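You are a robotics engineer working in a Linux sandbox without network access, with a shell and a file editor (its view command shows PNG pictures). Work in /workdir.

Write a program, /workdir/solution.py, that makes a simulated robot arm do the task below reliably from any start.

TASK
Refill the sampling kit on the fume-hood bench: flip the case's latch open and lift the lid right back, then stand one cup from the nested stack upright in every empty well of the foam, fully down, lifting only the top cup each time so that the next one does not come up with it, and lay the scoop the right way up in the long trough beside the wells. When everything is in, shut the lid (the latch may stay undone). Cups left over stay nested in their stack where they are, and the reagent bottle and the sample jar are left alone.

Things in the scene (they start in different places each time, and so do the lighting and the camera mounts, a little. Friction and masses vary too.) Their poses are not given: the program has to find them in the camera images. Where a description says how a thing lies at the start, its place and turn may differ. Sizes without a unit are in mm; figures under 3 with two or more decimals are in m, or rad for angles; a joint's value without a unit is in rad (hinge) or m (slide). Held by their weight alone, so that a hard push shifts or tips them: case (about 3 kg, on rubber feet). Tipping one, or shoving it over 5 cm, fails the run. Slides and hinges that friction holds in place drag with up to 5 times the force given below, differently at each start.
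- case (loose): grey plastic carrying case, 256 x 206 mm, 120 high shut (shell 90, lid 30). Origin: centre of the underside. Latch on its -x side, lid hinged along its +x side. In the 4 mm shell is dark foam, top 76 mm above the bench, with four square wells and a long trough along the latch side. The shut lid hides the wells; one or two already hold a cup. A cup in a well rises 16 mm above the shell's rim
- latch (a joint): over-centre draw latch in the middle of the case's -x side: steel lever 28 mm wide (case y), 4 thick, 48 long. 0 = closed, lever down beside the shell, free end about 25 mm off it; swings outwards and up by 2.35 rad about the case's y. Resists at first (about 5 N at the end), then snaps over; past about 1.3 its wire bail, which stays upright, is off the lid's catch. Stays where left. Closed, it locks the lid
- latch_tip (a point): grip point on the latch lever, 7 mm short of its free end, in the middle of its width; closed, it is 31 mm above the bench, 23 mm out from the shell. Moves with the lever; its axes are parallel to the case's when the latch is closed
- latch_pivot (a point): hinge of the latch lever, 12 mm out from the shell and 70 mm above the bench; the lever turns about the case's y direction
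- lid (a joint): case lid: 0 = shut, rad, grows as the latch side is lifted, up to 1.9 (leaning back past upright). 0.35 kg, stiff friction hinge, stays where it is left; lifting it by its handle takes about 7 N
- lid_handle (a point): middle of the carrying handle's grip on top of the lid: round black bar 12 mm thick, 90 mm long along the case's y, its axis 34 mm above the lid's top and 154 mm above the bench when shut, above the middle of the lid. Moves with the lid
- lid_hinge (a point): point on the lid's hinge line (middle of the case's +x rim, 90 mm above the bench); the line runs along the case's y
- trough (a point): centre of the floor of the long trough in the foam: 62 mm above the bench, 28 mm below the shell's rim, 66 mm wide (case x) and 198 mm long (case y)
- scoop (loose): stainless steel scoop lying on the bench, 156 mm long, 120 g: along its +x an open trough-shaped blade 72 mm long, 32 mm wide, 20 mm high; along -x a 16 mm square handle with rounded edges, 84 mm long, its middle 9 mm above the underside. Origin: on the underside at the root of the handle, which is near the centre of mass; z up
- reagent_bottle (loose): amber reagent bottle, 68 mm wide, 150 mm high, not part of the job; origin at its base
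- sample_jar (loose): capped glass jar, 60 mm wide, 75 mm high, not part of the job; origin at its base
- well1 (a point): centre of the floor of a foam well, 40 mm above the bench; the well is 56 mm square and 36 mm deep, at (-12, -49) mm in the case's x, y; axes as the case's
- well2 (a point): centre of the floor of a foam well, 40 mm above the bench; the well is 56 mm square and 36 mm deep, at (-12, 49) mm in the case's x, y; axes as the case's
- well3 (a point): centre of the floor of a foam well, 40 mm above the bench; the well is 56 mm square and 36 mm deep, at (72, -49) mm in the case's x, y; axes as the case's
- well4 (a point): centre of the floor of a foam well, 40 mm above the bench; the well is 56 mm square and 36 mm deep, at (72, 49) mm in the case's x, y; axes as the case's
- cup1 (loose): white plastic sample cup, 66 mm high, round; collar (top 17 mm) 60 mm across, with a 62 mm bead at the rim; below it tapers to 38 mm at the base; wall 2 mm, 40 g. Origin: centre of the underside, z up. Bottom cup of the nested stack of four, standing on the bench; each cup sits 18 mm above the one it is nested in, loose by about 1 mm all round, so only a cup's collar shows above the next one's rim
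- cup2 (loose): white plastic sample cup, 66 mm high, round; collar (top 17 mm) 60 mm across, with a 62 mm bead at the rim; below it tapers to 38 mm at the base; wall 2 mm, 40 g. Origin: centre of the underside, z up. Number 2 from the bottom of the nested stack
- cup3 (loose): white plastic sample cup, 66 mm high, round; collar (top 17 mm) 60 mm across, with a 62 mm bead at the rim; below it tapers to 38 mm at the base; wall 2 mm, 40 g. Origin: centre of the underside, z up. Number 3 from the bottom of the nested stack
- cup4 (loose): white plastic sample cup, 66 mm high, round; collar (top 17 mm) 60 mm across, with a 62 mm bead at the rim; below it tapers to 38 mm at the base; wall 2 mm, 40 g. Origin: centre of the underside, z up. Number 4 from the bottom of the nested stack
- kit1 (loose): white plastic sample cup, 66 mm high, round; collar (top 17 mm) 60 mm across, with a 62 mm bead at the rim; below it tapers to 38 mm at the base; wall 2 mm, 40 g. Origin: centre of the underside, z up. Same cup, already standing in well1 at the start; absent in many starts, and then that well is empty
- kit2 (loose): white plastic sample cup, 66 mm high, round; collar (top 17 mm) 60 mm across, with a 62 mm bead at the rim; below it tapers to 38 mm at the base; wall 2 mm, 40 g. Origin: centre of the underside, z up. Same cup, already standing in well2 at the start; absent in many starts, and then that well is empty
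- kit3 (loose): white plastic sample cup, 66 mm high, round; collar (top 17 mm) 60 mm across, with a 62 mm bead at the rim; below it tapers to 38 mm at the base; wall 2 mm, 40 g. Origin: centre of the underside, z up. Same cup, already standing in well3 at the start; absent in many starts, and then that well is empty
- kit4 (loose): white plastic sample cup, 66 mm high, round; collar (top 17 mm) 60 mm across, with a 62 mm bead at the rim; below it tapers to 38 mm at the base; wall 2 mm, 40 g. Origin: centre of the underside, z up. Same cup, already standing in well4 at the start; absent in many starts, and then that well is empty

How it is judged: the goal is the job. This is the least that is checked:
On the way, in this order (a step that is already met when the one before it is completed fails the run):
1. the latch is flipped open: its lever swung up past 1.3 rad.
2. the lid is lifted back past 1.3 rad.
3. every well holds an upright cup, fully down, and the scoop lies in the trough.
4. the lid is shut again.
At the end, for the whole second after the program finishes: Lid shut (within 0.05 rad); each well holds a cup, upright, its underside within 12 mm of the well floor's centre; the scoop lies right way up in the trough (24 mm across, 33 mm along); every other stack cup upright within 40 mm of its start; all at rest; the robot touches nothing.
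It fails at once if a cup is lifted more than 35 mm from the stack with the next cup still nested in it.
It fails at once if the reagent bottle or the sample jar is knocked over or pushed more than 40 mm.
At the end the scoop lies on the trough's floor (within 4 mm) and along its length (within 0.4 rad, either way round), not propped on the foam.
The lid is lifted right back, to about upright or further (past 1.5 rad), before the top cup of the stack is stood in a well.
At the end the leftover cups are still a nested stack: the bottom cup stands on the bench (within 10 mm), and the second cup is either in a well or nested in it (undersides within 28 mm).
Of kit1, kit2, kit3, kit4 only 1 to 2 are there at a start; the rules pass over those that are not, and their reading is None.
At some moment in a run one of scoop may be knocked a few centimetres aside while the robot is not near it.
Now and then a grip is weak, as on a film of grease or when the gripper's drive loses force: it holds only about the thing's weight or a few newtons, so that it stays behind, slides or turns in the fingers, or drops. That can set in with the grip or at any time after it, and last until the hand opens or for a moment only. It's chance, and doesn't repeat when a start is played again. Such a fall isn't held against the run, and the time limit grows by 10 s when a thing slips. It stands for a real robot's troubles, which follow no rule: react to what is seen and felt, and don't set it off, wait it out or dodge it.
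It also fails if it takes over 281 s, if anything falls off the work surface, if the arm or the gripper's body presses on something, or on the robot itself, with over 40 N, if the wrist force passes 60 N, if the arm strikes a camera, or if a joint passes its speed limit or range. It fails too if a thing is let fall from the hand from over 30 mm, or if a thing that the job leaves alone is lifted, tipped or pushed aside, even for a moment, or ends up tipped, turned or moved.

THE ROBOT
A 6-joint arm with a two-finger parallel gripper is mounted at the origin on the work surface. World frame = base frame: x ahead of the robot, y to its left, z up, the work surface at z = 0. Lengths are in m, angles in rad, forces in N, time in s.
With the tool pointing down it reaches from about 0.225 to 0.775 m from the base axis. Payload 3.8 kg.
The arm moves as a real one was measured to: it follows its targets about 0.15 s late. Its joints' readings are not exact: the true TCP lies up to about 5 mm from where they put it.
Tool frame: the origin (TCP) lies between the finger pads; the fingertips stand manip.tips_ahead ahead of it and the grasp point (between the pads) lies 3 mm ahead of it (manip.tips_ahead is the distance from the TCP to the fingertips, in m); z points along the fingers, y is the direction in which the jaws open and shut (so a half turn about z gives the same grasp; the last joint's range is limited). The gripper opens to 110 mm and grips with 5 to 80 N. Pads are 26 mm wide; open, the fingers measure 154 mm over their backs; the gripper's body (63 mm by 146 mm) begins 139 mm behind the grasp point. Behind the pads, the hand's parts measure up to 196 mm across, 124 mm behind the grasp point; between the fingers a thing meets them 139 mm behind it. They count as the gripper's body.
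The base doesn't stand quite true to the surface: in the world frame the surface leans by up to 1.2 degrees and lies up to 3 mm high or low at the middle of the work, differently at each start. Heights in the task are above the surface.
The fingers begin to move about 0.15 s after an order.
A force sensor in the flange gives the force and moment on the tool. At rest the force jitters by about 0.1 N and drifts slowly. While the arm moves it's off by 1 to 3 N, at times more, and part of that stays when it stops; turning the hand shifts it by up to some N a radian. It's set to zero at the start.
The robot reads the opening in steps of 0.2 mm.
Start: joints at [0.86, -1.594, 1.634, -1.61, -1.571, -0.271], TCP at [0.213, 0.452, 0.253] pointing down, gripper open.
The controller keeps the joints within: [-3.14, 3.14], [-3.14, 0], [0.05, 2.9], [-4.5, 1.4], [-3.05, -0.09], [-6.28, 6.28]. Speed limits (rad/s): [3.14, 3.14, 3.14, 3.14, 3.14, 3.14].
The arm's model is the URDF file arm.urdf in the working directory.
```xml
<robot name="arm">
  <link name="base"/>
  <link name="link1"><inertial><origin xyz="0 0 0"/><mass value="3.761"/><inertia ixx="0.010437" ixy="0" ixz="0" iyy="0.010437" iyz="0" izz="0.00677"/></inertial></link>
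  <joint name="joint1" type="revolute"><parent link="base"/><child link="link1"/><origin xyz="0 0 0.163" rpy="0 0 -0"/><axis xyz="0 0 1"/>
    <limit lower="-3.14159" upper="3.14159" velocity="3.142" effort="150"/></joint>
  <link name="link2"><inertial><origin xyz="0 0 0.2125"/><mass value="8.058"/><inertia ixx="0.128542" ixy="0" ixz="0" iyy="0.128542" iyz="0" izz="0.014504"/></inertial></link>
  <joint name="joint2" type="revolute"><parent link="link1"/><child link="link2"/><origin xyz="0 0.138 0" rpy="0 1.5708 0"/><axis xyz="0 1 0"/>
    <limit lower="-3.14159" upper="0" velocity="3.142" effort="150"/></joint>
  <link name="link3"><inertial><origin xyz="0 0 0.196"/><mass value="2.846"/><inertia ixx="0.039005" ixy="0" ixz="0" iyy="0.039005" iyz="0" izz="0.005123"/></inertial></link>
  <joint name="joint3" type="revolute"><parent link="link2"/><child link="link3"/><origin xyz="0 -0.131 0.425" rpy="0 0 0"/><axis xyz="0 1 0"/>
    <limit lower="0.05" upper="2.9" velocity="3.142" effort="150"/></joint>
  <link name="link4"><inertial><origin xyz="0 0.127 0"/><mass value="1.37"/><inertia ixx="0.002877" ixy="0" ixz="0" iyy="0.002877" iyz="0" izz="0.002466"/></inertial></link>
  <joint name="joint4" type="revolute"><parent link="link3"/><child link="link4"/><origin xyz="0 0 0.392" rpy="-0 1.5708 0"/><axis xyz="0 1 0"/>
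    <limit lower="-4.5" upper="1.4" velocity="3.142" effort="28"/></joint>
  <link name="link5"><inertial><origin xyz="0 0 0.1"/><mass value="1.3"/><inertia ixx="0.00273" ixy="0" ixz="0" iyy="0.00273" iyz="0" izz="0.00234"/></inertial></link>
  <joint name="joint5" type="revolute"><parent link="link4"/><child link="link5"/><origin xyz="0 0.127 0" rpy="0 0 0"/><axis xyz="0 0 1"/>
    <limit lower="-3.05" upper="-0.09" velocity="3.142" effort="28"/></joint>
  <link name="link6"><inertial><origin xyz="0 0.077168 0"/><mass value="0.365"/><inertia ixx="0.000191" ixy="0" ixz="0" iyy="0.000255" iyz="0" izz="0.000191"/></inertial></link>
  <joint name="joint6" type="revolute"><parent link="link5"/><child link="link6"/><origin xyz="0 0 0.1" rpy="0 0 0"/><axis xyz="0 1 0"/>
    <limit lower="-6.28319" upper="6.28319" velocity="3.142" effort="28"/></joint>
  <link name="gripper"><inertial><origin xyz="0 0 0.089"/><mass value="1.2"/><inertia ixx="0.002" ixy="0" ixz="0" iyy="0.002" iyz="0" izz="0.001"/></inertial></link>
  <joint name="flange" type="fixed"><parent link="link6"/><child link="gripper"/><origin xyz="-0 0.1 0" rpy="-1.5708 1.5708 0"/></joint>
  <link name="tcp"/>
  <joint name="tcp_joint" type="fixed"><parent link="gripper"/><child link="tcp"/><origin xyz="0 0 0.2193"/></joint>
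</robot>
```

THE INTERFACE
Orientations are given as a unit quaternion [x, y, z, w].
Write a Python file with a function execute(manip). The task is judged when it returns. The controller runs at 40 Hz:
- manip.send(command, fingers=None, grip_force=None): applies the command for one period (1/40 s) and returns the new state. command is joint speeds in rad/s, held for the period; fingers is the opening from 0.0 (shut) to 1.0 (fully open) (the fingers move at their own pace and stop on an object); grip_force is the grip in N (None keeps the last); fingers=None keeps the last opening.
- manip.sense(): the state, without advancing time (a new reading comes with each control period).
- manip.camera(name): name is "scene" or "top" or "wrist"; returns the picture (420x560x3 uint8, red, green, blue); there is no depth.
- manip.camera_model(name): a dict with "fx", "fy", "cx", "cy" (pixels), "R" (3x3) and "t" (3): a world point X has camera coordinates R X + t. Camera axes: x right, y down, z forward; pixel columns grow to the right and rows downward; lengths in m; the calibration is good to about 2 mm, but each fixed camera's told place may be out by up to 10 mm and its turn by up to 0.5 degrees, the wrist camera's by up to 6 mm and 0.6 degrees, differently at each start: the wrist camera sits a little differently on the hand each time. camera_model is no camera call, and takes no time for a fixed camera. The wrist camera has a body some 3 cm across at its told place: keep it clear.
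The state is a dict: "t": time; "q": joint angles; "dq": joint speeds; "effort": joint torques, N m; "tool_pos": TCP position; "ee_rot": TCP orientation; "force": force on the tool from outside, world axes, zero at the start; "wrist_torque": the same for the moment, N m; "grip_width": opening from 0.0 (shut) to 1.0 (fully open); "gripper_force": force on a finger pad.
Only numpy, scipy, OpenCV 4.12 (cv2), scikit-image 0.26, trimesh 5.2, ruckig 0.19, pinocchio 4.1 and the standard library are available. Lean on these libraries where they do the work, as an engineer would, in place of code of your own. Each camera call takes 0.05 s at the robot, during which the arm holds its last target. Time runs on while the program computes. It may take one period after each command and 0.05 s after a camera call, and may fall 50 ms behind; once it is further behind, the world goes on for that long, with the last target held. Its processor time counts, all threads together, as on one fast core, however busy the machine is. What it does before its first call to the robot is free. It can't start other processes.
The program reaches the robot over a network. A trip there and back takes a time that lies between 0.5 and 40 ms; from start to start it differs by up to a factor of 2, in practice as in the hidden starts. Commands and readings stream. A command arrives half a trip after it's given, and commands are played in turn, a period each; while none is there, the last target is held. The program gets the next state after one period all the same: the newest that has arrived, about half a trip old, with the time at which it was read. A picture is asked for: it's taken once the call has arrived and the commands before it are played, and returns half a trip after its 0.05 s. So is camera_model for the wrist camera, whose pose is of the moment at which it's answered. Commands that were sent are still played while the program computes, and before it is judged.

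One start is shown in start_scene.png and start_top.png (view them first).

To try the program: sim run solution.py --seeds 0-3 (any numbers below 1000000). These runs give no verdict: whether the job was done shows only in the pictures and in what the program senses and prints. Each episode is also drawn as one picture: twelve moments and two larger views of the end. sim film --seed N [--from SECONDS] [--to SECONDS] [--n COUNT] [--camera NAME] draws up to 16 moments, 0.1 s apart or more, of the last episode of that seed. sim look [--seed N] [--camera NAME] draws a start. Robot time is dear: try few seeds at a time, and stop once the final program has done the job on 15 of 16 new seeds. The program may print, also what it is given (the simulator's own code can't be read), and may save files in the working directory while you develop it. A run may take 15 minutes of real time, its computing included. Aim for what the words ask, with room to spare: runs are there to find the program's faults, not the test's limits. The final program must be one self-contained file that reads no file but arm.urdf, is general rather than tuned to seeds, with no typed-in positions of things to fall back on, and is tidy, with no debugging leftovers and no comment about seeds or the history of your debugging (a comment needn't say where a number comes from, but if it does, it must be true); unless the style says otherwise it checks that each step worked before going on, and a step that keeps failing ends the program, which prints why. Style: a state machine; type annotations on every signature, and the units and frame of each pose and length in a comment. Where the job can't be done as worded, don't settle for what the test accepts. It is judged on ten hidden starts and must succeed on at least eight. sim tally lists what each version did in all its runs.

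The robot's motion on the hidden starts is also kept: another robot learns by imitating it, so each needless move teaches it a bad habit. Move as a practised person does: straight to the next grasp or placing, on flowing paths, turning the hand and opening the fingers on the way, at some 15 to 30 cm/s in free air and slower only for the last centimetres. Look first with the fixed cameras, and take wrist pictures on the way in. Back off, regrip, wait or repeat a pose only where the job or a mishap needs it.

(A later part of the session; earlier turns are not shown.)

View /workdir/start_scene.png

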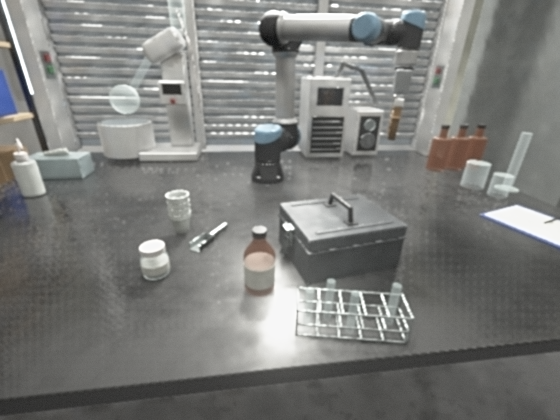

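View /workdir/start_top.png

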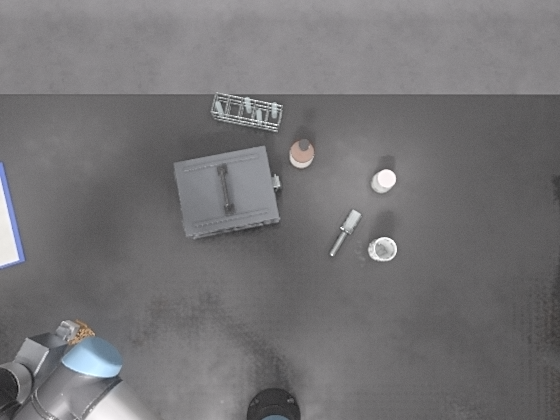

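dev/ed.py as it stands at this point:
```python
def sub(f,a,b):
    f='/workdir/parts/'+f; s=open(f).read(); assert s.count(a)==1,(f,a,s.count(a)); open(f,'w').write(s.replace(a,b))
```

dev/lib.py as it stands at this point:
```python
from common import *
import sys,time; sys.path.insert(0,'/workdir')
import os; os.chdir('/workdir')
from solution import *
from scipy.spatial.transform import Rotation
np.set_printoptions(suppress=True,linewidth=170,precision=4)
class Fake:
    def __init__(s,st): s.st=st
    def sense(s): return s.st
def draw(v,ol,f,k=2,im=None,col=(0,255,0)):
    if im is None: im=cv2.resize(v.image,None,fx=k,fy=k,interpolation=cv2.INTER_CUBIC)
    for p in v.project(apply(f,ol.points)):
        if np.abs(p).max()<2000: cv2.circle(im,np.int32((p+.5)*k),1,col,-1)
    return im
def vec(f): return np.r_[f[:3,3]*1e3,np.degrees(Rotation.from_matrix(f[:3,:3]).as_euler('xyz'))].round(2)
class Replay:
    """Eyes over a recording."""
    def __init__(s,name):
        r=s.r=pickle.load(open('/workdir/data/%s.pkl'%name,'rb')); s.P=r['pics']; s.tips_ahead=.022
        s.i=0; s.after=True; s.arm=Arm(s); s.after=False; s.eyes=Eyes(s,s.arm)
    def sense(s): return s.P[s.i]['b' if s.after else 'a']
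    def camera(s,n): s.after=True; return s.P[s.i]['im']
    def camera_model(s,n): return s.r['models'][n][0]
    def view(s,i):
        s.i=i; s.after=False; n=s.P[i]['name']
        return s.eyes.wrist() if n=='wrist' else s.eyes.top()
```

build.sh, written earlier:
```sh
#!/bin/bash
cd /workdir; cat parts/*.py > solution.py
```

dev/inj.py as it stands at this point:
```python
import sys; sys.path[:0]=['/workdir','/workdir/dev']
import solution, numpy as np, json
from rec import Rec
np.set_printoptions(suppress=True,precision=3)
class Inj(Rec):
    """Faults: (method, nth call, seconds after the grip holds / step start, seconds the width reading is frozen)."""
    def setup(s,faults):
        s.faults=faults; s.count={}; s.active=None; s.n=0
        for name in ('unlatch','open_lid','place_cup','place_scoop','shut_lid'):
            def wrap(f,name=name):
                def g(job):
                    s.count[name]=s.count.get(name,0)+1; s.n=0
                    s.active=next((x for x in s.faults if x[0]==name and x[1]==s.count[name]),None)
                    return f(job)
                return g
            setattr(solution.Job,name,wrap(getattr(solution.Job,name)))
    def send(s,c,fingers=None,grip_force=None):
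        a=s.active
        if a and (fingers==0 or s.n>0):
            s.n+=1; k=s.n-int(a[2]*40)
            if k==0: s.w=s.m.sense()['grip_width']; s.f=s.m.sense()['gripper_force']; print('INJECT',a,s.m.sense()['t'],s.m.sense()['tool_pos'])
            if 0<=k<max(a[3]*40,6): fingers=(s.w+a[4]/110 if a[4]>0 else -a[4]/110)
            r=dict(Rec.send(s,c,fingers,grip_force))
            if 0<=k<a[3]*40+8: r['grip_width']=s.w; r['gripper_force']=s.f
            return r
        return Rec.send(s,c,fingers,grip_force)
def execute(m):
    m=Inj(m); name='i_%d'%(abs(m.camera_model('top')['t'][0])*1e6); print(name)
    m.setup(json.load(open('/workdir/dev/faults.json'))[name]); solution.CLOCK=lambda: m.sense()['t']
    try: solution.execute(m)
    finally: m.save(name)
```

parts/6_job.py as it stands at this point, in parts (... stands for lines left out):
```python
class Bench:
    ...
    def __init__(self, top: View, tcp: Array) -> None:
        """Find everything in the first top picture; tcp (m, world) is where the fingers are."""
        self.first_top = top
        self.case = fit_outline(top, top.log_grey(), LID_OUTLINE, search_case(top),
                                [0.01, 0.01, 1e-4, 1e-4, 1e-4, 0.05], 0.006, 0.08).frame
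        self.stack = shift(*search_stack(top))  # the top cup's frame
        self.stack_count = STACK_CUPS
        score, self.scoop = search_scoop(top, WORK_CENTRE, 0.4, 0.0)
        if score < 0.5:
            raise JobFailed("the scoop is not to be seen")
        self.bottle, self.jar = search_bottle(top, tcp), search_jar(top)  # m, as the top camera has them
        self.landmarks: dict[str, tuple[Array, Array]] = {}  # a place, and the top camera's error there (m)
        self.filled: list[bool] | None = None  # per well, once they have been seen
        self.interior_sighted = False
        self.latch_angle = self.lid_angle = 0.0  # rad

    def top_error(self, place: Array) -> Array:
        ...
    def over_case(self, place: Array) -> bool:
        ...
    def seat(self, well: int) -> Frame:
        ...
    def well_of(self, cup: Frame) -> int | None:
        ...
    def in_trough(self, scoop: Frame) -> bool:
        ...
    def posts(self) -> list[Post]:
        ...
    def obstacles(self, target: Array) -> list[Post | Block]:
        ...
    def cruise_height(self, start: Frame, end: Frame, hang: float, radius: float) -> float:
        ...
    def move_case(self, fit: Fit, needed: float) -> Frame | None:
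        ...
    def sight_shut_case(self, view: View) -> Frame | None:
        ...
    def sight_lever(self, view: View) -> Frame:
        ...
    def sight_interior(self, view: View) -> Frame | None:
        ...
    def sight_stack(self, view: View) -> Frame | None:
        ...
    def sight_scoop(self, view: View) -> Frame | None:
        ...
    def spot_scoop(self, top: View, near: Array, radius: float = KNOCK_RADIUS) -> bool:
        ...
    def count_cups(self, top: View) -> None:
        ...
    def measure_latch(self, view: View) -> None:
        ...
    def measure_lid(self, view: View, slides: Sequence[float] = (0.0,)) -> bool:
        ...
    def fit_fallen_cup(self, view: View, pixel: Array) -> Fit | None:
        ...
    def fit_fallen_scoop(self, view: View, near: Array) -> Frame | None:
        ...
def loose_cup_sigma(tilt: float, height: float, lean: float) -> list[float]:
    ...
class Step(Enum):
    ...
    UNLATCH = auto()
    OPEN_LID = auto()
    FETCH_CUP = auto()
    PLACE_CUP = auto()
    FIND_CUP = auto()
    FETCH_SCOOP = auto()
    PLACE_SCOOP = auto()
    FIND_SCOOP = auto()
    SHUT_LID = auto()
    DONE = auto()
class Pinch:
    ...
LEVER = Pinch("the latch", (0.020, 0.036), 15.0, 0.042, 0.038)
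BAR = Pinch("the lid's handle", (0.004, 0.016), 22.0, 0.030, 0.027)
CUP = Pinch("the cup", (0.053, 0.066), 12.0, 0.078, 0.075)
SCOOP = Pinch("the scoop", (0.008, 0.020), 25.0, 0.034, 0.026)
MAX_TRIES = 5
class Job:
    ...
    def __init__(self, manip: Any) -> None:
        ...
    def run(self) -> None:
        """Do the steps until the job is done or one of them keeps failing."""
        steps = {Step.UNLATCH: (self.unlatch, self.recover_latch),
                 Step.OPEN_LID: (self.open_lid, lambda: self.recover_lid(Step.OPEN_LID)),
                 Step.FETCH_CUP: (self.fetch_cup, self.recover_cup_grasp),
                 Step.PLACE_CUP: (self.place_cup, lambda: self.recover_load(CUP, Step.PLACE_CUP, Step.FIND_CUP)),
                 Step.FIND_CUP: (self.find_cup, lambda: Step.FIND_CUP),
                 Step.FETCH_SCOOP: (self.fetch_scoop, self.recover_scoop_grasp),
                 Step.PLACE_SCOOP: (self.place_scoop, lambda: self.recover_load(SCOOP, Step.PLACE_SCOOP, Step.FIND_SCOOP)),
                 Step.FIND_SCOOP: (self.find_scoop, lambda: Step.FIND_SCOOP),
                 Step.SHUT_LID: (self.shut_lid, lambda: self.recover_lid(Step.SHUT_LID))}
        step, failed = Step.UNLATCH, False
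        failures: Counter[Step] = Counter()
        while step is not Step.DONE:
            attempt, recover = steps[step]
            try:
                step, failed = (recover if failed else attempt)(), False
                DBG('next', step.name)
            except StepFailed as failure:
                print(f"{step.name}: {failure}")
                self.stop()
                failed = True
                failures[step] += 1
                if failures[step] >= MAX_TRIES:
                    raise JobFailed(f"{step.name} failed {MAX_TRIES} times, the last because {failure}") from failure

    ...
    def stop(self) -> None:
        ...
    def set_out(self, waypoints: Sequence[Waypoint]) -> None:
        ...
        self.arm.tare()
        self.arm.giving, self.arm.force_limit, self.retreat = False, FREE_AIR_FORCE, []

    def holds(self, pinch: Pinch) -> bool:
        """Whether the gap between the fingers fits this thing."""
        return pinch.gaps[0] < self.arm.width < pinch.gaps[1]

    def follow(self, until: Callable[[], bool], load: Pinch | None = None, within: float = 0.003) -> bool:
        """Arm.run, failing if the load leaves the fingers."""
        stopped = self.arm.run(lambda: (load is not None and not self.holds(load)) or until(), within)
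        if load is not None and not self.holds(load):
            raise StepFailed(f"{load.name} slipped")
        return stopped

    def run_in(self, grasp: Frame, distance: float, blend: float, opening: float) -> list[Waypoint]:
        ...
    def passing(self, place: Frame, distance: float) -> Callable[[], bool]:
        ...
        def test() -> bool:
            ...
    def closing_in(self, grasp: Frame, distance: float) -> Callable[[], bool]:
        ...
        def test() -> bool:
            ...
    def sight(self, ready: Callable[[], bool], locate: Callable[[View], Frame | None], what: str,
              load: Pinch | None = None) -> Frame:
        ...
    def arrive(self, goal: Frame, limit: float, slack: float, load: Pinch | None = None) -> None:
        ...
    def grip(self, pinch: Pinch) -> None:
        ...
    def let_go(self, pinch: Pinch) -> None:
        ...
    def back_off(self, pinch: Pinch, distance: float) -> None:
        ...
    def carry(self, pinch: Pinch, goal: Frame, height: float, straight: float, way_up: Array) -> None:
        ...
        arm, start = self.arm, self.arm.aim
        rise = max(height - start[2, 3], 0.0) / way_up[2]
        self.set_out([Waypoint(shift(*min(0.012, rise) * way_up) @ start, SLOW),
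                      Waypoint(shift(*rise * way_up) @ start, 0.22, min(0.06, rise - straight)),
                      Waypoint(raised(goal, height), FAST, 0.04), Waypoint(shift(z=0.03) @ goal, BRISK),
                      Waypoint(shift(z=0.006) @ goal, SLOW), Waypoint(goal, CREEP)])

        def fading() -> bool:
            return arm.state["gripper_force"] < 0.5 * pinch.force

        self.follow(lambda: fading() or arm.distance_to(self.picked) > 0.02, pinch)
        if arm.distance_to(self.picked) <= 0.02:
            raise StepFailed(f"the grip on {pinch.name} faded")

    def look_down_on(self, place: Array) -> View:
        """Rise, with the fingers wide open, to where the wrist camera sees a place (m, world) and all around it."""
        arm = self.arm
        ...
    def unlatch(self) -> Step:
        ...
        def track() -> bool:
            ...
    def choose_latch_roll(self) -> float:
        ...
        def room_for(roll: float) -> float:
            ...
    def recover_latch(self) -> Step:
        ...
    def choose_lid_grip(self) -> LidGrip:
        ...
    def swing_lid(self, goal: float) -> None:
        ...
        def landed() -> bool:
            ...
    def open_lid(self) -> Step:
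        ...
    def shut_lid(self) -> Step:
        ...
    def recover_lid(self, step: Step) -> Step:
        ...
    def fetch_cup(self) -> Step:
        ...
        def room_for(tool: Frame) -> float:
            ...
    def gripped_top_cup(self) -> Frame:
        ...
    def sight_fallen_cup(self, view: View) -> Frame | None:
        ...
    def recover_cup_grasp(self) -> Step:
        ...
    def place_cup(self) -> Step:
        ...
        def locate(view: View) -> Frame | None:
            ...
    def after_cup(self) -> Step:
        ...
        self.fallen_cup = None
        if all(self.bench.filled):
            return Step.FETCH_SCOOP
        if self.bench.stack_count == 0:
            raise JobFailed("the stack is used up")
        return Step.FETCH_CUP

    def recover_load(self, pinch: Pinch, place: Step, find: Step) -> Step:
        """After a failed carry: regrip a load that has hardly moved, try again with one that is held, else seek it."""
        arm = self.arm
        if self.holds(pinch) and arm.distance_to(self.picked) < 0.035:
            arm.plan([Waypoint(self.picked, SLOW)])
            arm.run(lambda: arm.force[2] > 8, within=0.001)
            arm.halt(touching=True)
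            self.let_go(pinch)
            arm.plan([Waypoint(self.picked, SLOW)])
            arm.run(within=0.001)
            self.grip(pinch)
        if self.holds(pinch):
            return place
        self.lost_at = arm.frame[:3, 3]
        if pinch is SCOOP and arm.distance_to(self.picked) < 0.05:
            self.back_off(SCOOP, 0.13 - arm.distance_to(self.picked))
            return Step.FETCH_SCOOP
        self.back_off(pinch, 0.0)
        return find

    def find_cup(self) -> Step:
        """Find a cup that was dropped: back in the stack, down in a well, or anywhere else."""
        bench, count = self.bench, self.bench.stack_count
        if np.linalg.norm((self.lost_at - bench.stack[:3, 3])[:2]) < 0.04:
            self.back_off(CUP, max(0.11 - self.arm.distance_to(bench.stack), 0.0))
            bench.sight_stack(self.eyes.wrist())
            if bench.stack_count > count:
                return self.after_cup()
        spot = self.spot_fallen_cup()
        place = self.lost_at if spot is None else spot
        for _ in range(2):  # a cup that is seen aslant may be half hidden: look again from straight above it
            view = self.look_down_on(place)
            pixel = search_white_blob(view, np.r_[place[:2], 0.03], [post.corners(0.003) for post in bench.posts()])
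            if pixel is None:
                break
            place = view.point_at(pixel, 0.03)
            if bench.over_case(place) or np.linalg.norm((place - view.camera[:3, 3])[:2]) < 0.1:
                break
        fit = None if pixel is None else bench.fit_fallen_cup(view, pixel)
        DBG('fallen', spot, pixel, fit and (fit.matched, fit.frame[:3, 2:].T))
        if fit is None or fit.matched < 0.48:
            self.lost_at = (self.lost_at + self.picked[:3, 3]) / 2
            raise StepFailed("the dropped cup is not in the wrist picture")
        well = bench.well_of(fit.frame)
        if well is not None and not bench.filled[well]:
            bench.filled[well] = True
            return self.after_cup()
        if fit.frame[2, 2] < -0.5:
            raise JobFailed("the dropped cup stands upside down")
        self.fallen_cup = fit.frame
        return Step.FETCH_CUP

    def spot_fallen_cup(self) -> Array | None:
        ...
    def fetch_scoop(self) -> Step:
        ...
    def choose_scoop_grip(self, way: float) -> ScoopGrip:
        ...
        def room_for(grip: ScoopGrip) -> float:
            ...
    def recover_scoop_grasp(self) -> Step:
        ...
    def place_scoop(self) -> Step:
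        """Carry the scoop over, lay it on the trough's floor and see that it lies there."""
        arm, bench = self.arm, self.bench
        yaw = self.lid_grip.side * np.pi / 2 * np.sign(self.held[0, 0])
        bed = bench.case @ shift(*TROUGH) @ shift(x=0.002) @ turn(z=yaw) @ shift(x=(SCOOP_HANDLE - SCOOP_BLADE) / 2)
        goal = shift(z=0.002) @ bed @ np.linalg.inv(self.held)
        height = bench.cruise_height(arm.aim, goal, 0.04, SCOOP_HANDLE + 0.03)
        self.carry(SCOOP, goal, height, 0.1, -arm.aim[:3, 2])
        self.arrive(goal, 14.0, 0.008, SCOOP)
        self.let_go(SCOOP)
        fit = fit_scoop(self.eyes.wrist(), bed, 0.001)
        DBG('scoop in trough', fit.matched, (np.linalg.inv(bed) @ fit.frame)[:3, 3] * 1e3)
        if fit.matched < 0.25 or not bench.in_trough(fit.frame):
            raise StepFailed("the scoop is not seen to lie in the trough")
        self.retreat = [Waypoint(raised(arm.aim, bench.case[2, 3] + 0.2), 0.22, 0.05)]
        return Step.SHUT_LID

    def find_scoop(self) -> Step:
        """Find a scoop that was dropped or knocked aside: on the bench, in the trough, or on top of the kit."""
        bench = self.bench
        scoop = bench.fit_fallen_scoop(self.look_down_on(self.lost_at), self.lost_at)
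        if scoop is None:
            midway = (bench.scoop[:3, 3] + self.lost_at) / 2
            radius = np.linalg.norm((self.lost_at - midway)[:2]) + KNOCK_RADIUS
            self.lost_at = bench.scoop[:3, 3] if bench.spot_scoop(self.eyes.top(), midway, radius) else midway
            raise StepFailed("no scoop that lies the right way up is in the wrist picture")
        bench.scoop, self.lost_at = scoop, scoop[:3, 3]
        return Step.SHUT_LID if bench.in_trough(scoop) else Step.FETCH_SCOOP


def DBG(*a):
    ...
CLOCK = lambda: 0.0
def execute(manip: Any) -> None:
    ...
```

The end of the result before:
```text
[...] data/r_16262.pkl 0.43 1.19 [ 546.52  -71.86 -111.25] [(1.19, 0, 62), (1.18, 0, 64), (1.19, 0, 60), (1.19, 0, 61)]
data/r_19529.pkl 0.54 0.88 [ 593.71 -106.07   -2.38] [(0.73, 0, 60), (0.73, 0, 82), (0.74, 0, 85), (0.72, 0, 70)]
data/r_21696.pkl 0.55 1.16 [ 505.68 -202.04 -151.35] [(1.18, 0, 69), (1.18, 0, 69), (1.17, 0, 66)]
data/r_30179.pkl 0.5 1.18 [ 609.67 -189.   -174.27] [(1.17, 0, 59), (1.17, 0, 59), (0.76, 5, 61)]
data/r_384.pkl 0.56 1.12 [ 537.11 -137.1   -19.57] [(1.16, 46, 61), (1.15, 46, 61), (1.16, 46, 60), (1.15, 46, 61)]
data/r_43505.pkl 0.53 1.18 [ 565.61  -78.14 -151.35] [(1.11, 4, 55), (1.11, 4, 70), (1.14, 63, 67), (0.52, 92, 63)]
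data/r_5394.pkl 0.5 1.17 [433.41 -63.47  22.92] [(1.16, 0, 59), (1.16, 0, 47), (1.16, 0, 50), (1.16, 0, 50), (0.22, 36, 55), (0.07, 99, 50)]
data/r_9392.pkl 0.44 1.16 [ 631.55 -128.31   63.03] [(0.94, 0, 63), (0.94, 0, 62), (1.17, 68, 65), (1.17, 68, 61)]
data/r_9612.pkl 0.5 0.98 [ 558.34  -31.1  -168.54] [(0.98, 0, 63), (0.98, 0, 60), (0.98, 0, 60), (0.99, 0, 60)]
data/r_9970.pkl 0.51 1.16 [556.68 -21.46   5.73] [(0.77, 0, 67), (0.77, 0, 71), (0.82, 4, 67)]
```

```bash
cd /workdir; sed -i 's/search_scoop(top, WORK_CENTRE, 0.4, 0.0)/search_scoop(top, WORK_CENTRE, 0.36, 0.0)/' parts/6_job.py; ./build.sh
cat > dev/faults.json <<'E'
{"i_16262":[["place_scoop",1,1.1,0.6,-15.7]],"i_30179":[["place_scoop",1,1.1,0.6,-15.5],["shut_lid",1,1.0,0.6,30]]}
E
sim run dev/inj.py --seeds 0,2 > /tmp/o.txt; awk '/^seed|peaks/{print;p=0} /next FETCH_SCOOP/{p=1} p' /tmp/o.txt
```

```text
seed 0: ran (64.47 s, 0.51 s of it while the program computed)
  peaks (forces smoothed over 0.04 s; joint_speed as a share of its limit): {'wrist_N': 19.22, 'joint_speed': 0.47}
     37.48 next FETCH_SCOOP
     37.53 scoop top 1.135 [1.48  2.04  0.012]
     37.53 scoop grasp ScoopGrip(along=0.018, pitch=0, roll=0) 3.142 0.117
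     39.42 scoop fit 0.649 [ 0.546 -0.077  0.009]
     39.42 the scoop [ 2.472 -0.725  0.463]
     40.69 grip the scoop 13.702 [0.076 0.409 0.564]
     40.69 next PLACE_SCOOP
    INJECT ['place_scoop', 1, 1.1, 0.6, -15.7] 41.7667 [ 0.554 -0.039  0.179]
    PLACE_SCOOP: the scoop slipped
     42.79 let go [ 8.06   5.563 -0.904]
     43.14 next FIND_SCOOP
     44.72 scoop? 0.074 0.217 0.069 True [0.548 0.192 0.074]
     44.78 scoop? 0.009 0.235 0.488 False [0.54  0.152 0.009]
     44.78 scoop? 0.102 0.23 0.15 True [0.554 0.185 0.101]
     44.83 scoop top 1.167 [-84.474  46.96   -0.301]
    FIND_SCOOP: no scoop that lies the right way up is in the wrist picture
     45.03 next FIND_SCOOP
     46.48 scoop? 0.074 0.336 0.226 False [ 0.469 -0.033  0.074]
     46.55 scoop? 0.008 0.581 0.125 True [ 0.467 -0.03   0.008]
     46.55 scoop? 0.102 0.335 0.517 False [ 0.478 -0.047  0.1  ]
     46.61 scoop top 0.942 [  6.269 -15.715  -0.075]
    FIND_SCOOP: no scoop that lies the right way up is in the wrist picture
     46.81 next FIND_SCOOP
     47.58 scoop? 0.074 0.349 0.042 False [ 0.468 -0.037  0.074]
     47.63 scoop? 0.008 0.629 0.611 True [ 0.466 -0.031  0.009]
     47.63 next FETCH_SCOOP
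     47.63 scoop grasp ScoopGrip(along=0.018, pitch=0, roll=0) 3.142 0.067
     48.58 scoop fit 0.661 [ 0.48  -0.079  0.009]
     48.58 the scoop [ 12.887 -48.224   0.917]
    FETCH_SCOOP: the scoop has moved
     49.21 next FIND_SCOOP
     50.57 scoop? 0.074 0.331 0.042 False [ 0.484 -0.083  0.074]
     50.62 scoop? 0.008 0.645 0.6 True [ 0.481 -0.081  0.008]
     50.62 next FETCH_SCOOP
     50.62 scoop grasp ScoopGrip(along=0.018, pitch=0, roll=0) 3.142 0.11
     51.60 scoop fit 0.605 [ 0.479 -0.081  0.009]
     51.60 the scoop [-1.94   0.065  0.615]
     52.88 grip the scoop 13.481 [0.278 0.117 0.77 ]
     52.88 next PLACE_SCOOP
     55.62 let go [ 0.458 -0.799 -0.789]
     55.92 scoop in trough 0.614 [-0.437  0.025  0.13 ]
     55.92 next SHUT_LID
     59.40 grip the lid's handle 9.282 [-1.002 -1.279  1.061]
     61.88 swing [12.  9.  8. 11. 10.  8.  9.  5.  4.  5.  6.] [-1.568  4.022  9.913]
     61.88 let go [-5.611  0.297 10.5  ]
     63.11 lid 0.0 -0.0 [-1.899  2.517 -1.528] 0.745
     63.11 next DONE
    The kit is refilled and its lid is shut.
seed 2: ran (36.64 s, 0.15 s of it while the program computed)
  peaks (forces smoothed over 0.04 s; joint_speed as a share of its limit): {'wrist_N': 43.92, 'joint_speed': 0.53}
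     25.86 next FETCH_SCOOP
     25.91 scoop top 0.721 [1.415 4.146 0.013]
     25.91 scoop grasp ScoopGrip(along=0.018, pitch=0, roll=0) 0.0 0.027
     27.82 scoop fit 0.637 [ 0.601 -0.192  0.003]
     27.82 the scoop [-4.087  0.529  0.215]
     29.12 grip the scoop 13.702 [-0.524 -0.164  0.047]
     29.12 next PLACE_SCOOP
    INJECT ['place_scoop', 1, 1.1, 0.6, -15.5] 30.1917 [ 0.617 -0.18   0.178]
    PLACE_SCOOP: the hand met a force of over 22 N
     31.22 next PLACE_SCOOP
    PLACE_SCOOP: the hand met a force of over 22 N
     32.37 next PLACE_SCOOP
     33.39 touch [ 8.393 -1.214 11.567] 0.054
    PLACE_SCOOP: something is in the way, 54 mm short
     33.59 next PLACE_SCOOP
     33.89 touch [ -7.664   0.708 -13.646] 0.057
    PLACE_SCOOP: something is in the way, 57 mm short
     34.09 next PLACE_SCOOP
     35.14 touch [10.716 -2.317 20.222] 0.051
    PLACE_SCOOP: something is in the way, 51 mm short
    Stopped: PLACE_SCOOP failed 5 times, the last because something is in the way, 51 mm short
seed 0 drawn, picture: /workdir/pics/film_57_0.png
seed 2 drawn, picture: /workdir/pics/film_57_2.png
```

```bash
cd /workdir/dev; python3 - <<'E'
from ed import sub
sub('6_job.py','''        height = bench.cruise_height(arm.aim, goal, 0.04, SCOOP_HANDLE + 0.03)
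        self.carry(SCOOP, goal, height, 0.1, -arm.aim[:3, 2])
''','''        height = bench.cruise_height(arm.aim, goal, 0.07, SCOOP_HANDLE + 0.03)
        self.carry(SCOOP, goal, height, 0.1, -arm.aim[:3, 2])
        self.follow(self.passing(raised(goal, height), 0.05), SCOOP)
        if self.scoop_has_turned(self.eyes.wrist()):
            raise StepFailed("the scoop has turned in the fingers")
''')
sub('6_job.py','''    def find_scoop(self)''','''    def scoop_has_turned(self, view: View) -> bool:
        """Whether a wrist view shows the scoop hanging blade down, and not as it was gripped."""
        grey, pinch = view.log_grey(), view.camera @ np.linalg.inv(self.eyes.mount) @ shift(z=0.014)

        def match(droop: float) -> float:
            scoop = pinch @ turn(*droop * self.held[:3, 1]) @ shift(z=-0.014) @ self.held
            return snap_outline(view, grey, SCOOP_OUTLINE, scoop, [0.004, 0.002, 0.003, 0.02, 0.08, 0.02], scoop, 0.1).matched

        DBG('droop', np.array([match(droop) for droop in np.arange(0, 1.6, 0.2)]))
        level = match(0.0)
        return level < 0.4 and max(map(match, np.arange(0.4, 1.6, 0.2))) > level + 0.1

    def recover_scoop(self) -> Step:
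        """After a failed carry, lay a scoop that is still held back where it lay, drawing it out flat, to grip it anew."""
        arm, bench = self.arm, self.bench
        if self.holds(SCOOP):
            rise = min(arm.distance_to(self.picked), 0.11)
            above = shift(*rise * (UP + 0.45 * bench.scoop[:3, 0])) @ self.picked
            way_back = [Waypoint(above, BRISK, 0.02), Waypoint(self.picked, SLOW)]
            if arm.distance_to(above) > 0.05:
                height = bench.cruise_height(arm.aim, above, 0.11, SCOOP_HANDLE + 0.03)
                way_back[:0] = [Waypoint(raised(place, height), 0.2, 0.04) for place in (arm.aim, above)]
            arm.plan(way_back)
            self.follow(lambda: arm.distance_to(self.picked) < 0.12 and arm.force[2] > 12, SCOOP, within=0.002)
            arm.halt(touching=True)
        self.lost_at = arm.frame[:3, 3]
        nearby = arm.distance_to(self.picked) < 0.05
        self.back_off(SCOOP, 0.13 - arm.distance_to(self.picked) if nearby else 0.0)
        return Step.FETCH_SCOOP if nearby else Step.FIND_SCOOP

    def find_scoop(self)''')
s=open('/workdir/parts/6_job.py').read()
a=s.index('    def recover_load('); b=s.index('    def find_cup(')
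s=s[:a]+'''    def recover_cup(self) -> Step:
        """After a failed carry: regrip a cup that has hardly moved, try again with one that is held, else seek it."""
        arm = self.arm
        if self.holds(CUP) and arm.distance_to(self.picked) < 0.035:
            arm.plan([Waypoint(self.picked, SLOW)])
            arm.run(lambda: arm.force[2] > 8, within=0.001)
            arm.halt(touching=True)
            self.let_go(CUP)
            arm.plan([Waypoint(self.picked, SLOW)])
            arm.run(within=0.001)
            self.grip(CUP)
        if self.holds(CUP):
            return Step.PLACE_CUP
        self.lost_at = arm.frame[:3, 3]
        self.back_off(CUP, 0.0)
        return Step.FIND_CUP

'''+s[b:]
s=s.replace('lambda: self.recover_load(CUP, Step.PLACE_CUP, Step.FIND_CUP)','self.recover_cup').replace('lambda: self.recover_load(SCOOP, Step.PLACE_SCOOP, Step.FIND_SCOOP)','self.recover_scoop')
open('/workdir/parts/6_job.py','w').write(s)
E
../build.sh; cd ..
cat > dev/faults.json <<'E'
{"i_16262":[["place_scoop",1,1.1,0.6,-15.5]],"i_30179":[["place_scoop",1,1.1,0.6,-15.5],["shut_lid",1,1.0,0.6,30]]}
E
sim run dev/inj.py --seeds 0,2 > /tmp/o.txt; awk '/^seed|peaks/{print;p=0} /next FETCH_SCOOP/{p=1} p' /tmp/o.txt
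```

```text
seed 0: ran (65.17 s, 0.47 s of it while the program computed)
  peaks (forces smoothed over 0.04 s; joint_speed as a share of its limit): {'wrist_N': 40.26, 'joint_speed': 0.35}
     37.59 next FETCH_SCOOP
     37.64 scoop top 1.132 [1.488 2.039 0.012]
     37.64 scoop grasp ScoopGrip(along=0.018, pitch=0, roll=0) 3.142 0.117
     39.52 scoop fit 0.64 [ 0.546 -0.077  0.009]
     39.52 the scoop [ 2.427 -0.728  0.461]
     40.80 grip the scoop 12.597 [-0.489 -0.027  0.696]
     40.80 next PLACE_SCOOP
    INJECT ['place_scoop', 1, 1.1, 0.6, -15.5] 41.875 [ 0.553 -0.054  0.184]
     43.00 droop [0.067 0.063 0.022 0.024 0.025 0.025 0.168 0.134]
    PLACE_SCOOP: the scoop has turned in the fingers
     46.11 let go [-1.57   0.462 15.148]
     46.41 next FIND_SCOOP
     47.81 scoop? 0.074 0.371 0.244 False [ 0.568 -0.035  0.074]
     47.87 scoop? 0.008 0.589 0.347 True [ 0.573 -0.021  0.008]
     47.87 next FETCH_SCOOP
     47.87 scoop grasp ScoopGrip(along=0.018, pitch=0, roll=0) 3.142 0.058
     48.74 scoop fit 0.661 [ 0.59  -0.073  0.009]
     48.74 the scoop [ 20.599 -52.957   1.029]
    FETCH_SCOOP: the scoop has moved
     49.37 next FIND_SCOOP
     50.62 scoop? 0.074 0.387 0.465 False [ 0.594 -0.076  0.074]
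     50.68 scoop? 0.008 0.613 0.722 True [ 0.591 -0.073  0.009]
     50.68 next FETCH_SCOOP
     50.68 scoop grasp ScoopGrip(along=0.018, pitch=0, roll=0) 3.142 0.096
     51.53 scoop fit 0.694 [ 0.59  -0.074  0.01 ]
     51.53 the scoop [-1.271 -1.132  0.712]
     52.78 grip the scoop 12.376 [ 0.774 -0.045  0.726]
     52.78 next PLACE_SCOOP
     55.06 droop [0.763 0.355 0.344 0.36  0.345 0.355 0.399 0.468]
     56.26 let go [ 0.192  0.131 -0.466]
     56.59 scoop in trough 0.534 [ 0.067 -0.127  0.026]
     56.59 next SHUT_LID
     60.07 grip the lid's handle 8.177 [-1.631 -1.411  1.214]
     62.57 swing [11.  9. 10. 10. 11. 12.  9.  6.  5.  7.  8.] [-1.681  3.435 10.472]
     62.57 let go [-5.003 -0.375 13.502]
     63.77 lid 0.0 -0.0 [-1.873  2.245 -1.778] 0.774
     63.77 next DONE
    The kit is refilled and its lid is shut.
seed 2: ran (54.75 s, 0.72 s of it while the program computed)
  peaks (forces smoothed over 0.04 s; joint_speed as a share of its limit): {'wrist_N': 33.81, 'joint_speed': 0.53}
     25.85 next FETCH_SCOOP
     25.90 scoop top 0.701 [-5.38   3.359  0.002]
     25.90 scoop grasp ScoopGrip(along=0.018, pitch=0, roll=0) 0.0 0.027
     27.76 scoop fit 0.637 [ 0.601 -0.192  0.003]
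     27.76 the scoop [2.584 3.254 0.296]
     29.03 grip the scoop 13.702 [0.509 0.598 0.732]
     29.03 next PLACE_SCOOP
    INJECT ['place_scoop', 1, 1.1, 0.6, -15.5] 30.1083 [ 0.619 -0.189  0.179]
     30.71 droop [0.258 0.271 0.235 0.222 0.037 0.    0.    0.003]
    PLACE_SCOOP: the hand met a force of over 22 N
     34.34 let go [ 2.864  0.645 15.634]
     34.62 next FIND_SCOOP
     36.87 scoop? 0.066 0.383 0.181 False [ 0.645 -0.191  0.066]
     36.94 scoop? 0.003 0.613 0.597 True [ 0.652 -0.188  0.003]
     36.94 next FETCH_SCOOP
     36.94 scoop grasp ScoopGrip(along=0.018, pitch=0, roll=0) 0.0 0.02
     38.62 scoop fit 0.637 [ 0.649 -0.19   0.003]
     38.62 the scoop [-2.937 -2.111 -0.345]
     39.92 grip the scoop 13.702 [-0.07   0.302  0.405]
     39.92 next PLACE_SCOOP
     41.65 droop [0.531 0.516 0.461 0.446 0.132 0.048 0.009 0.012]
     42.90 let go [-0.056  0.305 -0.95 ]
     43.20 scoop in trough 0.645 [1.201 0.18  0.008]
     43.20 next SHUT_LID
     46.77 grip the lid's handle 9.061 [-2.145 -0.104  1.953]
    INJECT ['shut_lid', 1, 1.0, 0.6, 30] 47.45 [0.613 0.216 0.235]
    SHUT_LID: the lid's handle slipped
     48.48 let go [ 3.639  7.973 -7.184]
     49.95 lid 0.554 0.425 [-2.578  0.729 -1.536] 0.771
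     49.95 next SHUT_LID
     51.02 grip the lid's handle 9.061 [-0.905 -0.245  1.206]
     52.17 swing [ 0.  1.  0.  1.  1.  2.  8. 12.  5.  7.  6.] [ 0.092  5.216 12.052]
     52.17 let go [-6.798  6.719 16.469]
     53.35 lid 0.0 0.002 [-0.355  0.971 -1.858] 0.781
     53.35 next DONE
    The kit is refilled and its lid is shut.
seed 0 drawn, picture: /workdir/pics/film_59_0.png
seed 2 drawn, picture: /workdir/pics/film_59_2.png
```

```bash
cd /workdir/dev; cat > t34.py <<'E'
from lib import *
ims=[]
for name,way,ts in (('i_16262',np.pi,(43.0,55.06)),('i_30179',0,(30.71,41.65))):
    R=Replay(name); held=np.linalg.inv(SCOOP_GRIPS[0].grasp(way))
    for t in ts:
        i=max(i for i,p in enumerate(R.P) if p['a']['t']<t and p['name']=='wrist'); v=R.view(i)
        tool=v.camera@np.linalg.inv(R.eyes.mount)
        f=snap_outline(v,v.log_grey(),SCOOP_OUTLINE,tool@held,[0.004, 0.002, 0.003, 0.02, 0.08, 0.02],tool@held,.1)
        print(f.matched,vec(np.linalg.inv(tool@held)@f.frame))
        v.image=v.image.copy(); v.image[v.hidden>0]//=2
        ims.append(cv2.resize(draw(v,SCOOP_OUTLINE,f.frame),None,fx=.7,fy=.7))
    log=R.r['log']; print([(round(l[2]['t'],1),round(np.linalg.norm(l[2]['force']))) for l in log if np.linalg.norm(l[2]['force'])>27])
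cv2.imwrite('pics/t.png',np.vstack([np.hstack(ims[:2]),np.hstack(ims[2:])])[...,::-1])
E
python3 t34.py
```

View /workdir/pics/t.png

```text
0.06799013556178579 [-0.43 -0.04  0.09 -0.01 -0.28 -0.05]
0.7376866417874431 [-0.86  0.92  2.53 -0.21 -2.83  0.14]
[(46.1, 35), (46.1, 45), (46.2, 49), (46.2, 42), (46.2, 33)]
0.27419354838709675 [ 1.56  0.37  0.09 -0.03  1.08 -0.36]
0.4988290155120012 [-0.8  -0.68  0.51  0.07  1.53 -0.25]
[(31.3, 37), (31.3, 38), (31.3, 38), (31.3, 32), (31.4, 29), (34.3, 29), (34.4, 36), (34.4, 35), (34.4, 28), (52.2, 29), (52.2, 30)]
```

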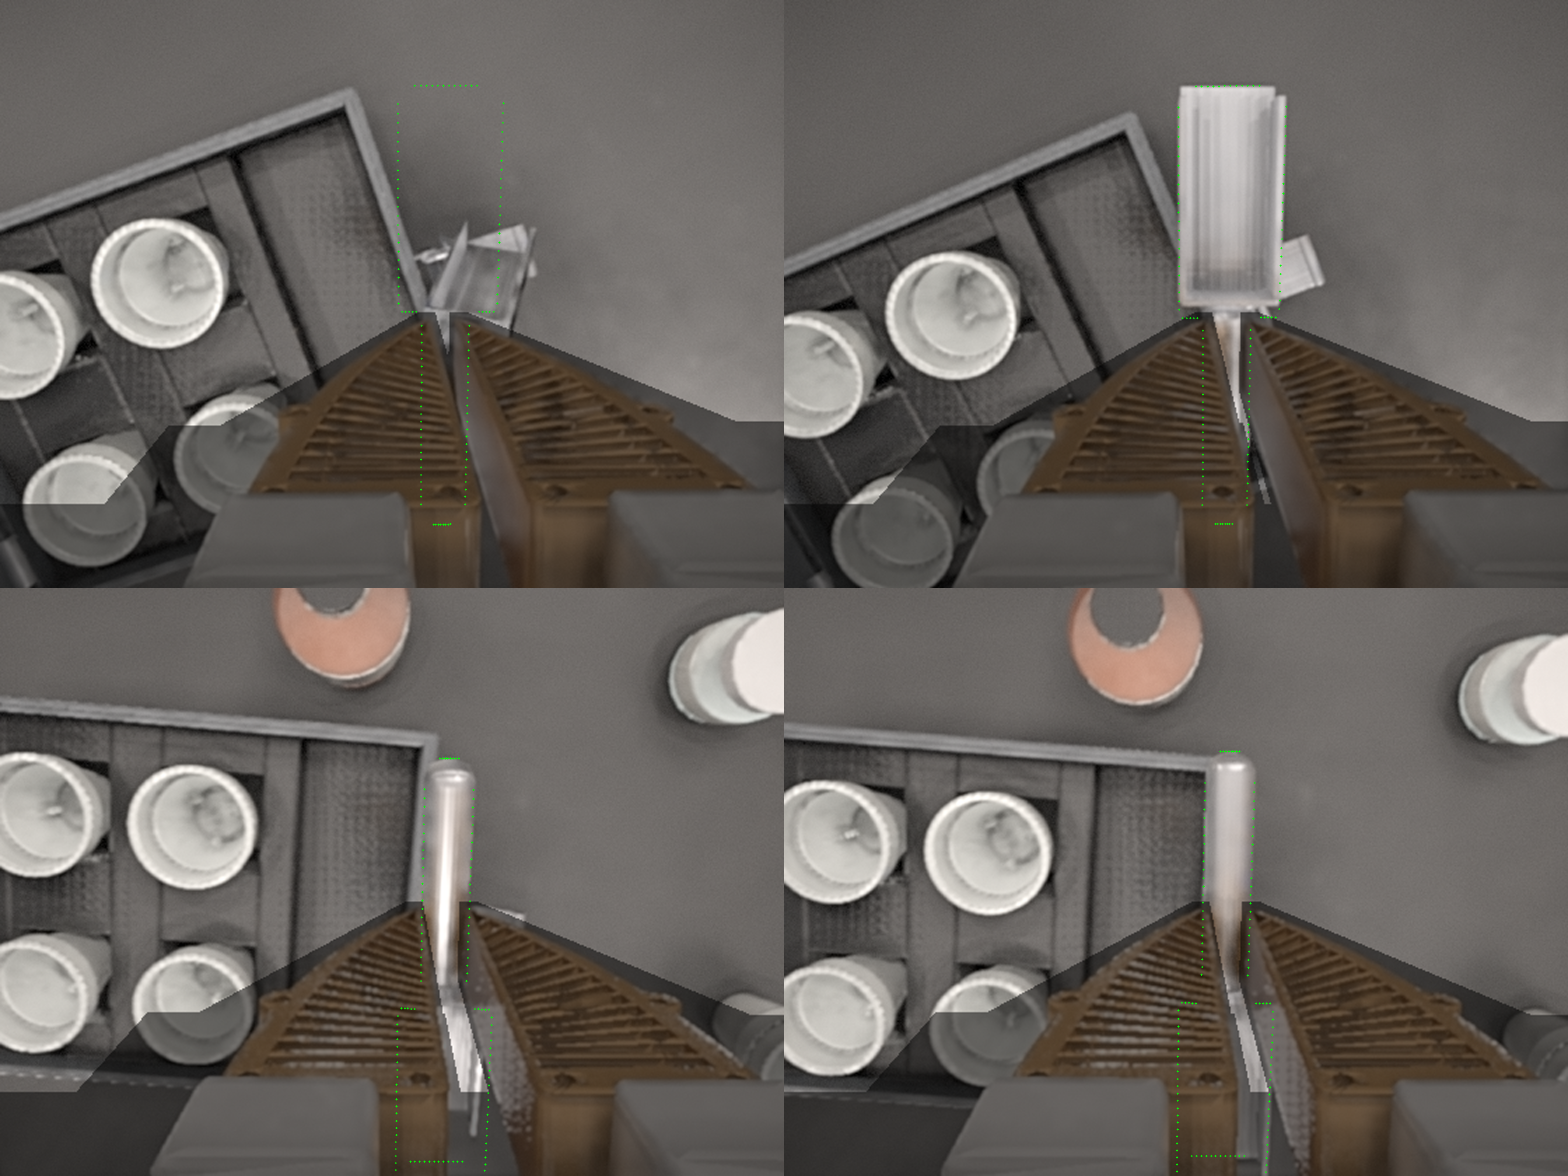

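```bash
cd /workdir/dev; python3 - <<'E'
from ed import sub
sub('6_job.py','''        self.follow(self.passing(raised(goal, height), 0.05), SCOOP)
        if self.scoop_has_turned(self.eyes.wrist()):
            raise StepFailed("the scoop has turned in the fingers")
''','''        over_trough = self.passing(raised(goal, height), 0.05)
        self.follow(lambda: self.fading(SCOOP) or over_trough(), SCOOP)
        if self.fading(SCOOP) or not self.scoop_as_gripped(self.eyes.wrist()):
            raise StepFailed("the scoop has come loose in the fingers")
''')
sub('6_job.py','''
        def fading() -> bool:
            return arm.state["gripper_force"] < 0.5 * pinch.force

        self.follow(lambda: fading() or''','''        self.follow(lambda: self.fading(pinch) or''')
sub('6_job.py','''    def follow(self''','''    def fading(self, pinch: Pinch) -> bool:
        """Whether the pads press with much less than the force ordered."""
        return self.arm.state["gripper_force"] < 0.5 * pinch.force

    def follow(self''')
s=open('/workdir/parts/6_job.py').read()
a=s.index('    def scoop_has_turned('); b=s.index('    def find_scoop(')
s=s[:a]+'''    def scoop_as_gripped(self, view: View) -> bool:
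        """Whether a wrist view shows the scoop where it was gripped, and not hanging blade down."""
        scoop = view.camera @ np.linalg.inv(self.eyes.mount) @ self.held
        sigma = [0.004, 0.002, 0.003, 0.02, 0.08, 0.02]
        DBG('in hand', snap_outline(view, view.log_grey(), SCOOP_OUTLINE, scoop, sigma, scoop, 0.1).matched)
        return snap_outline(view, view.log_grey(), SCOOP_OUTLINE, scoop, sigma, scoop, 0.1).matched > 0.15

    def recover_scoop(self) -> Step:
        """After a failed carry: lay a scoop that is still held back on the bench to grip it anew, else seek it."""
        arm, bench = self.arm, self.bench
        if self.holds(SCOOP):
            self.lay_scoop_back()
        self.lost_at = arm.frame[:3, 3]
        if arm.distance_to(self.picked) > 0.06:
            self.back_off(SCOOP, 0.0)
            return Step.FIND_SCOOP
        self.back_off(SCOOP, 0.13 - arm.distance_to(bench.scoop))
        return Step.FETCH_SCOOP

    def lay_scoop_back(self) -> None:
        """Lower the scoop where it lay until it touches, then swing down about the blade's tip until it is flat."""
        arm, bench = self.arm, self.bench
        along, spot = bench.scoop[:3, 0], shift(*(arm.aim - self.picked)[:2, 3]) @ self.picked
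        way_back = []
        if np.linalg.norm((spot - self.picked)[:3, 3]) > 0.06:
            spot = shift(*0.04 * along) @ self.picked
            height = bench.cruise_height(arm.aim, spot, 0.11, SCOOP_HANDLE + 0.03)
            way_back = [Waypoint(raised(place, height), 0.2, 0.04) for place in (arm.aim, spot)]
        arm.plan([*way_back, Waypoint(spot, SLOW)])
        self.follow(lambda: arm.distance_to(spot) < 0.13, SCOOP)
        arm.tare()
        arm.grip_force = 8.0  # loose enough for the handle to turn between the pads
        self.follow(lambda: arm.force[2] > 3, SCOOP, within=0.002)
        arm.halt(touching=True)
        drop = max((arm.aim - spot)[2, 3], 0.0)
        reach = max(SCOOP_BLADE - np.linalg.inv(self.held)[0, 3], drop)  # m from the pinch to the tip
        droop = np.arcsin(drop / reach)
        arc = [reach * ((np.cos(droop) - np.cos(angle)) * along + np.sin(angle) * UP) - drop * UP
               for angle in np.linspace(droop, 0, 8)]
        arm.plan([Waypoint(shift(*offset) @ arm.aim, SLOW) for offset in arc])
        self.follow(lambda: arm.force[2] > 20, SCOOP, within=0.002)
        arm.halt(touching=True)
        DBG('laid', drop, (arm.aim - self.picked)[:3, 3] * 1e3, arm.force)
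        bench.scoop = shift(*(arm.aim - self.picked)[:2, 3]) @ bench.scoop

'''+s[b:]
open('/workdir/parts/6_job.py','w').write(s)
E
../build.sh; cd ..
cat > dev/faults.json <<'E'
{"i_16262":[["place_scoop",1,1.1,0.6,-15.5]],"i_30179":[["place_scoop",1,1.1,0.6,-15.5]]}
E
sim run dev/inj.py --seeds 0,2 > /tmp/o.txt; awk '/^seed|peaks/{print;p=0} /next FETCH_SCOOP/{p=1} p' /tmp/o.txt
```

```text
seed 0: ran (63.13 s, 0.23 s of it while the program computed)
  peaks (forces smoothed over 0.04 s; joint_speed as a share of its limit): {'wrist_N': 20.33, 'joint_speed': 0.35}
     37.46 next FETCH_SCOOP
     37.51 scoop top 1.15 [1.489 2.031 0.012]
     37.51 scoop grasp ScoopGrip(along=0.018, pitch=0, roll=0) 3.142 0.117
     39.39 scoop fit 0.649 [ 0.545 -0.076  0.009]
     39.39 the scoop [ 1.704 -0.355  0.586]
     40.67 grip the scoop 13.702 [0.576 0.744 0.49 ]
     40.67 next PLACE_SCOOP
    INJECT ['place_scoop', 1, 1.1, 0.6, -15.5] 41.7417 [ 0.553 -0.054  0.184]
     42.87 in hand 0.099
    PLACE_SCOOP: the scoop has come loose in the fingers
     48.22 laid 0.088 [11.995 26.952  1.926] [-3.389  0.268 16.225]
     48.22 let go [-3.389  0.268 16.225]
     49.52 next FETCH_SCOOP
     49.52 scoop grasp ScoopGrip(along=0.018, pitch=0, roll=0) 3.142 0.086
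     49.57 scoop fit 0.66 [ 0.56  -0.049  0.009]
     49.57 the scoop [ 2.212 -0.16   0.753]
     50.92 grip the scoop 13.702 [-0.978 -0.815  0.908]
     50.92 next PLACE_SCOOP
     53.07 in hand 0.7
     54.27 let go [-0.208 -0.562 -0.009]
     54.58 scoop in trough 0.625 [-0.147 -0.08   0.017]
     54.58 next SHUT_LID
     58.05 grip the lid's handle 9.282 [-1.9   -0.986  2.247]
     60.55 swing [12. 10.  9. 10. 11. 10.  9.  6.  6.  7.  9.] [-1.765  3.7   10.164]
     60.55 let go [-5.333  0.176 12.333]
     61.73 lid 0.0 0.0 [-1.947  2.31  -1.786] 0.783
     61.73 next DONE
    The kit is refilled and its lid is shut.
seed 2: ran (41.18 s, 0.21 s of it while the program computed)
  peaks (forces smoothed over 0.04 s; joint_speed as a share of its limit): {'wrist_N': 24.78, 'joint_speed': 0.53}
     25.83 next FETCH_SCOOP
     25.88 scoop top 0.689 [-9.346  3.3   -0.004]
     25.88 scoop grasp ScoopGrip(along=0.018, pitch=0, roll=0) 0.0 0.026
     27.82 scoop fit 0.822 [ 0.601 -0.192  0.003]
     27.82 the scoop [-2.819  4.835  0.115]
     29.09 grip the scoop 13.702 [-0.749  0.157  0.273]
     29.09 next PLACE_SCOOP
    INJECT ['place_scoop', 1, 1.1, 0.6, -15.5] 30.1667 [ 0.619 -0.189  0.179]
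     30.77 in hand 0.253
     32.04 let go [2.097 0.107 2.225]
     32.34 scoop in trough 0.726 [ 1.09   0.325 -0.036]
     32.34 next SHUT_LID
     35.92 grip the lid's handle 9.061 [-1.41  -0.066  2.5  ]
     38.62 swing [10. 11.  9. 10.  8.  8.  7.  5.  6.  7.  5.] [-1.246  3.945  9.984]
     38.62 let go [-5.974  2.462 11.845]
     39.79 lid 0.0 0.001 [-3.068  1.816 -1.736] 0.77
     39.79 next DONE
    The kit is refilled and its lid is shut.
seed 0 drawn, picture: /workdir/pics/film_61_0.png
seed 2 drawn, picture: /workdir/pics/film_61_2.png
```

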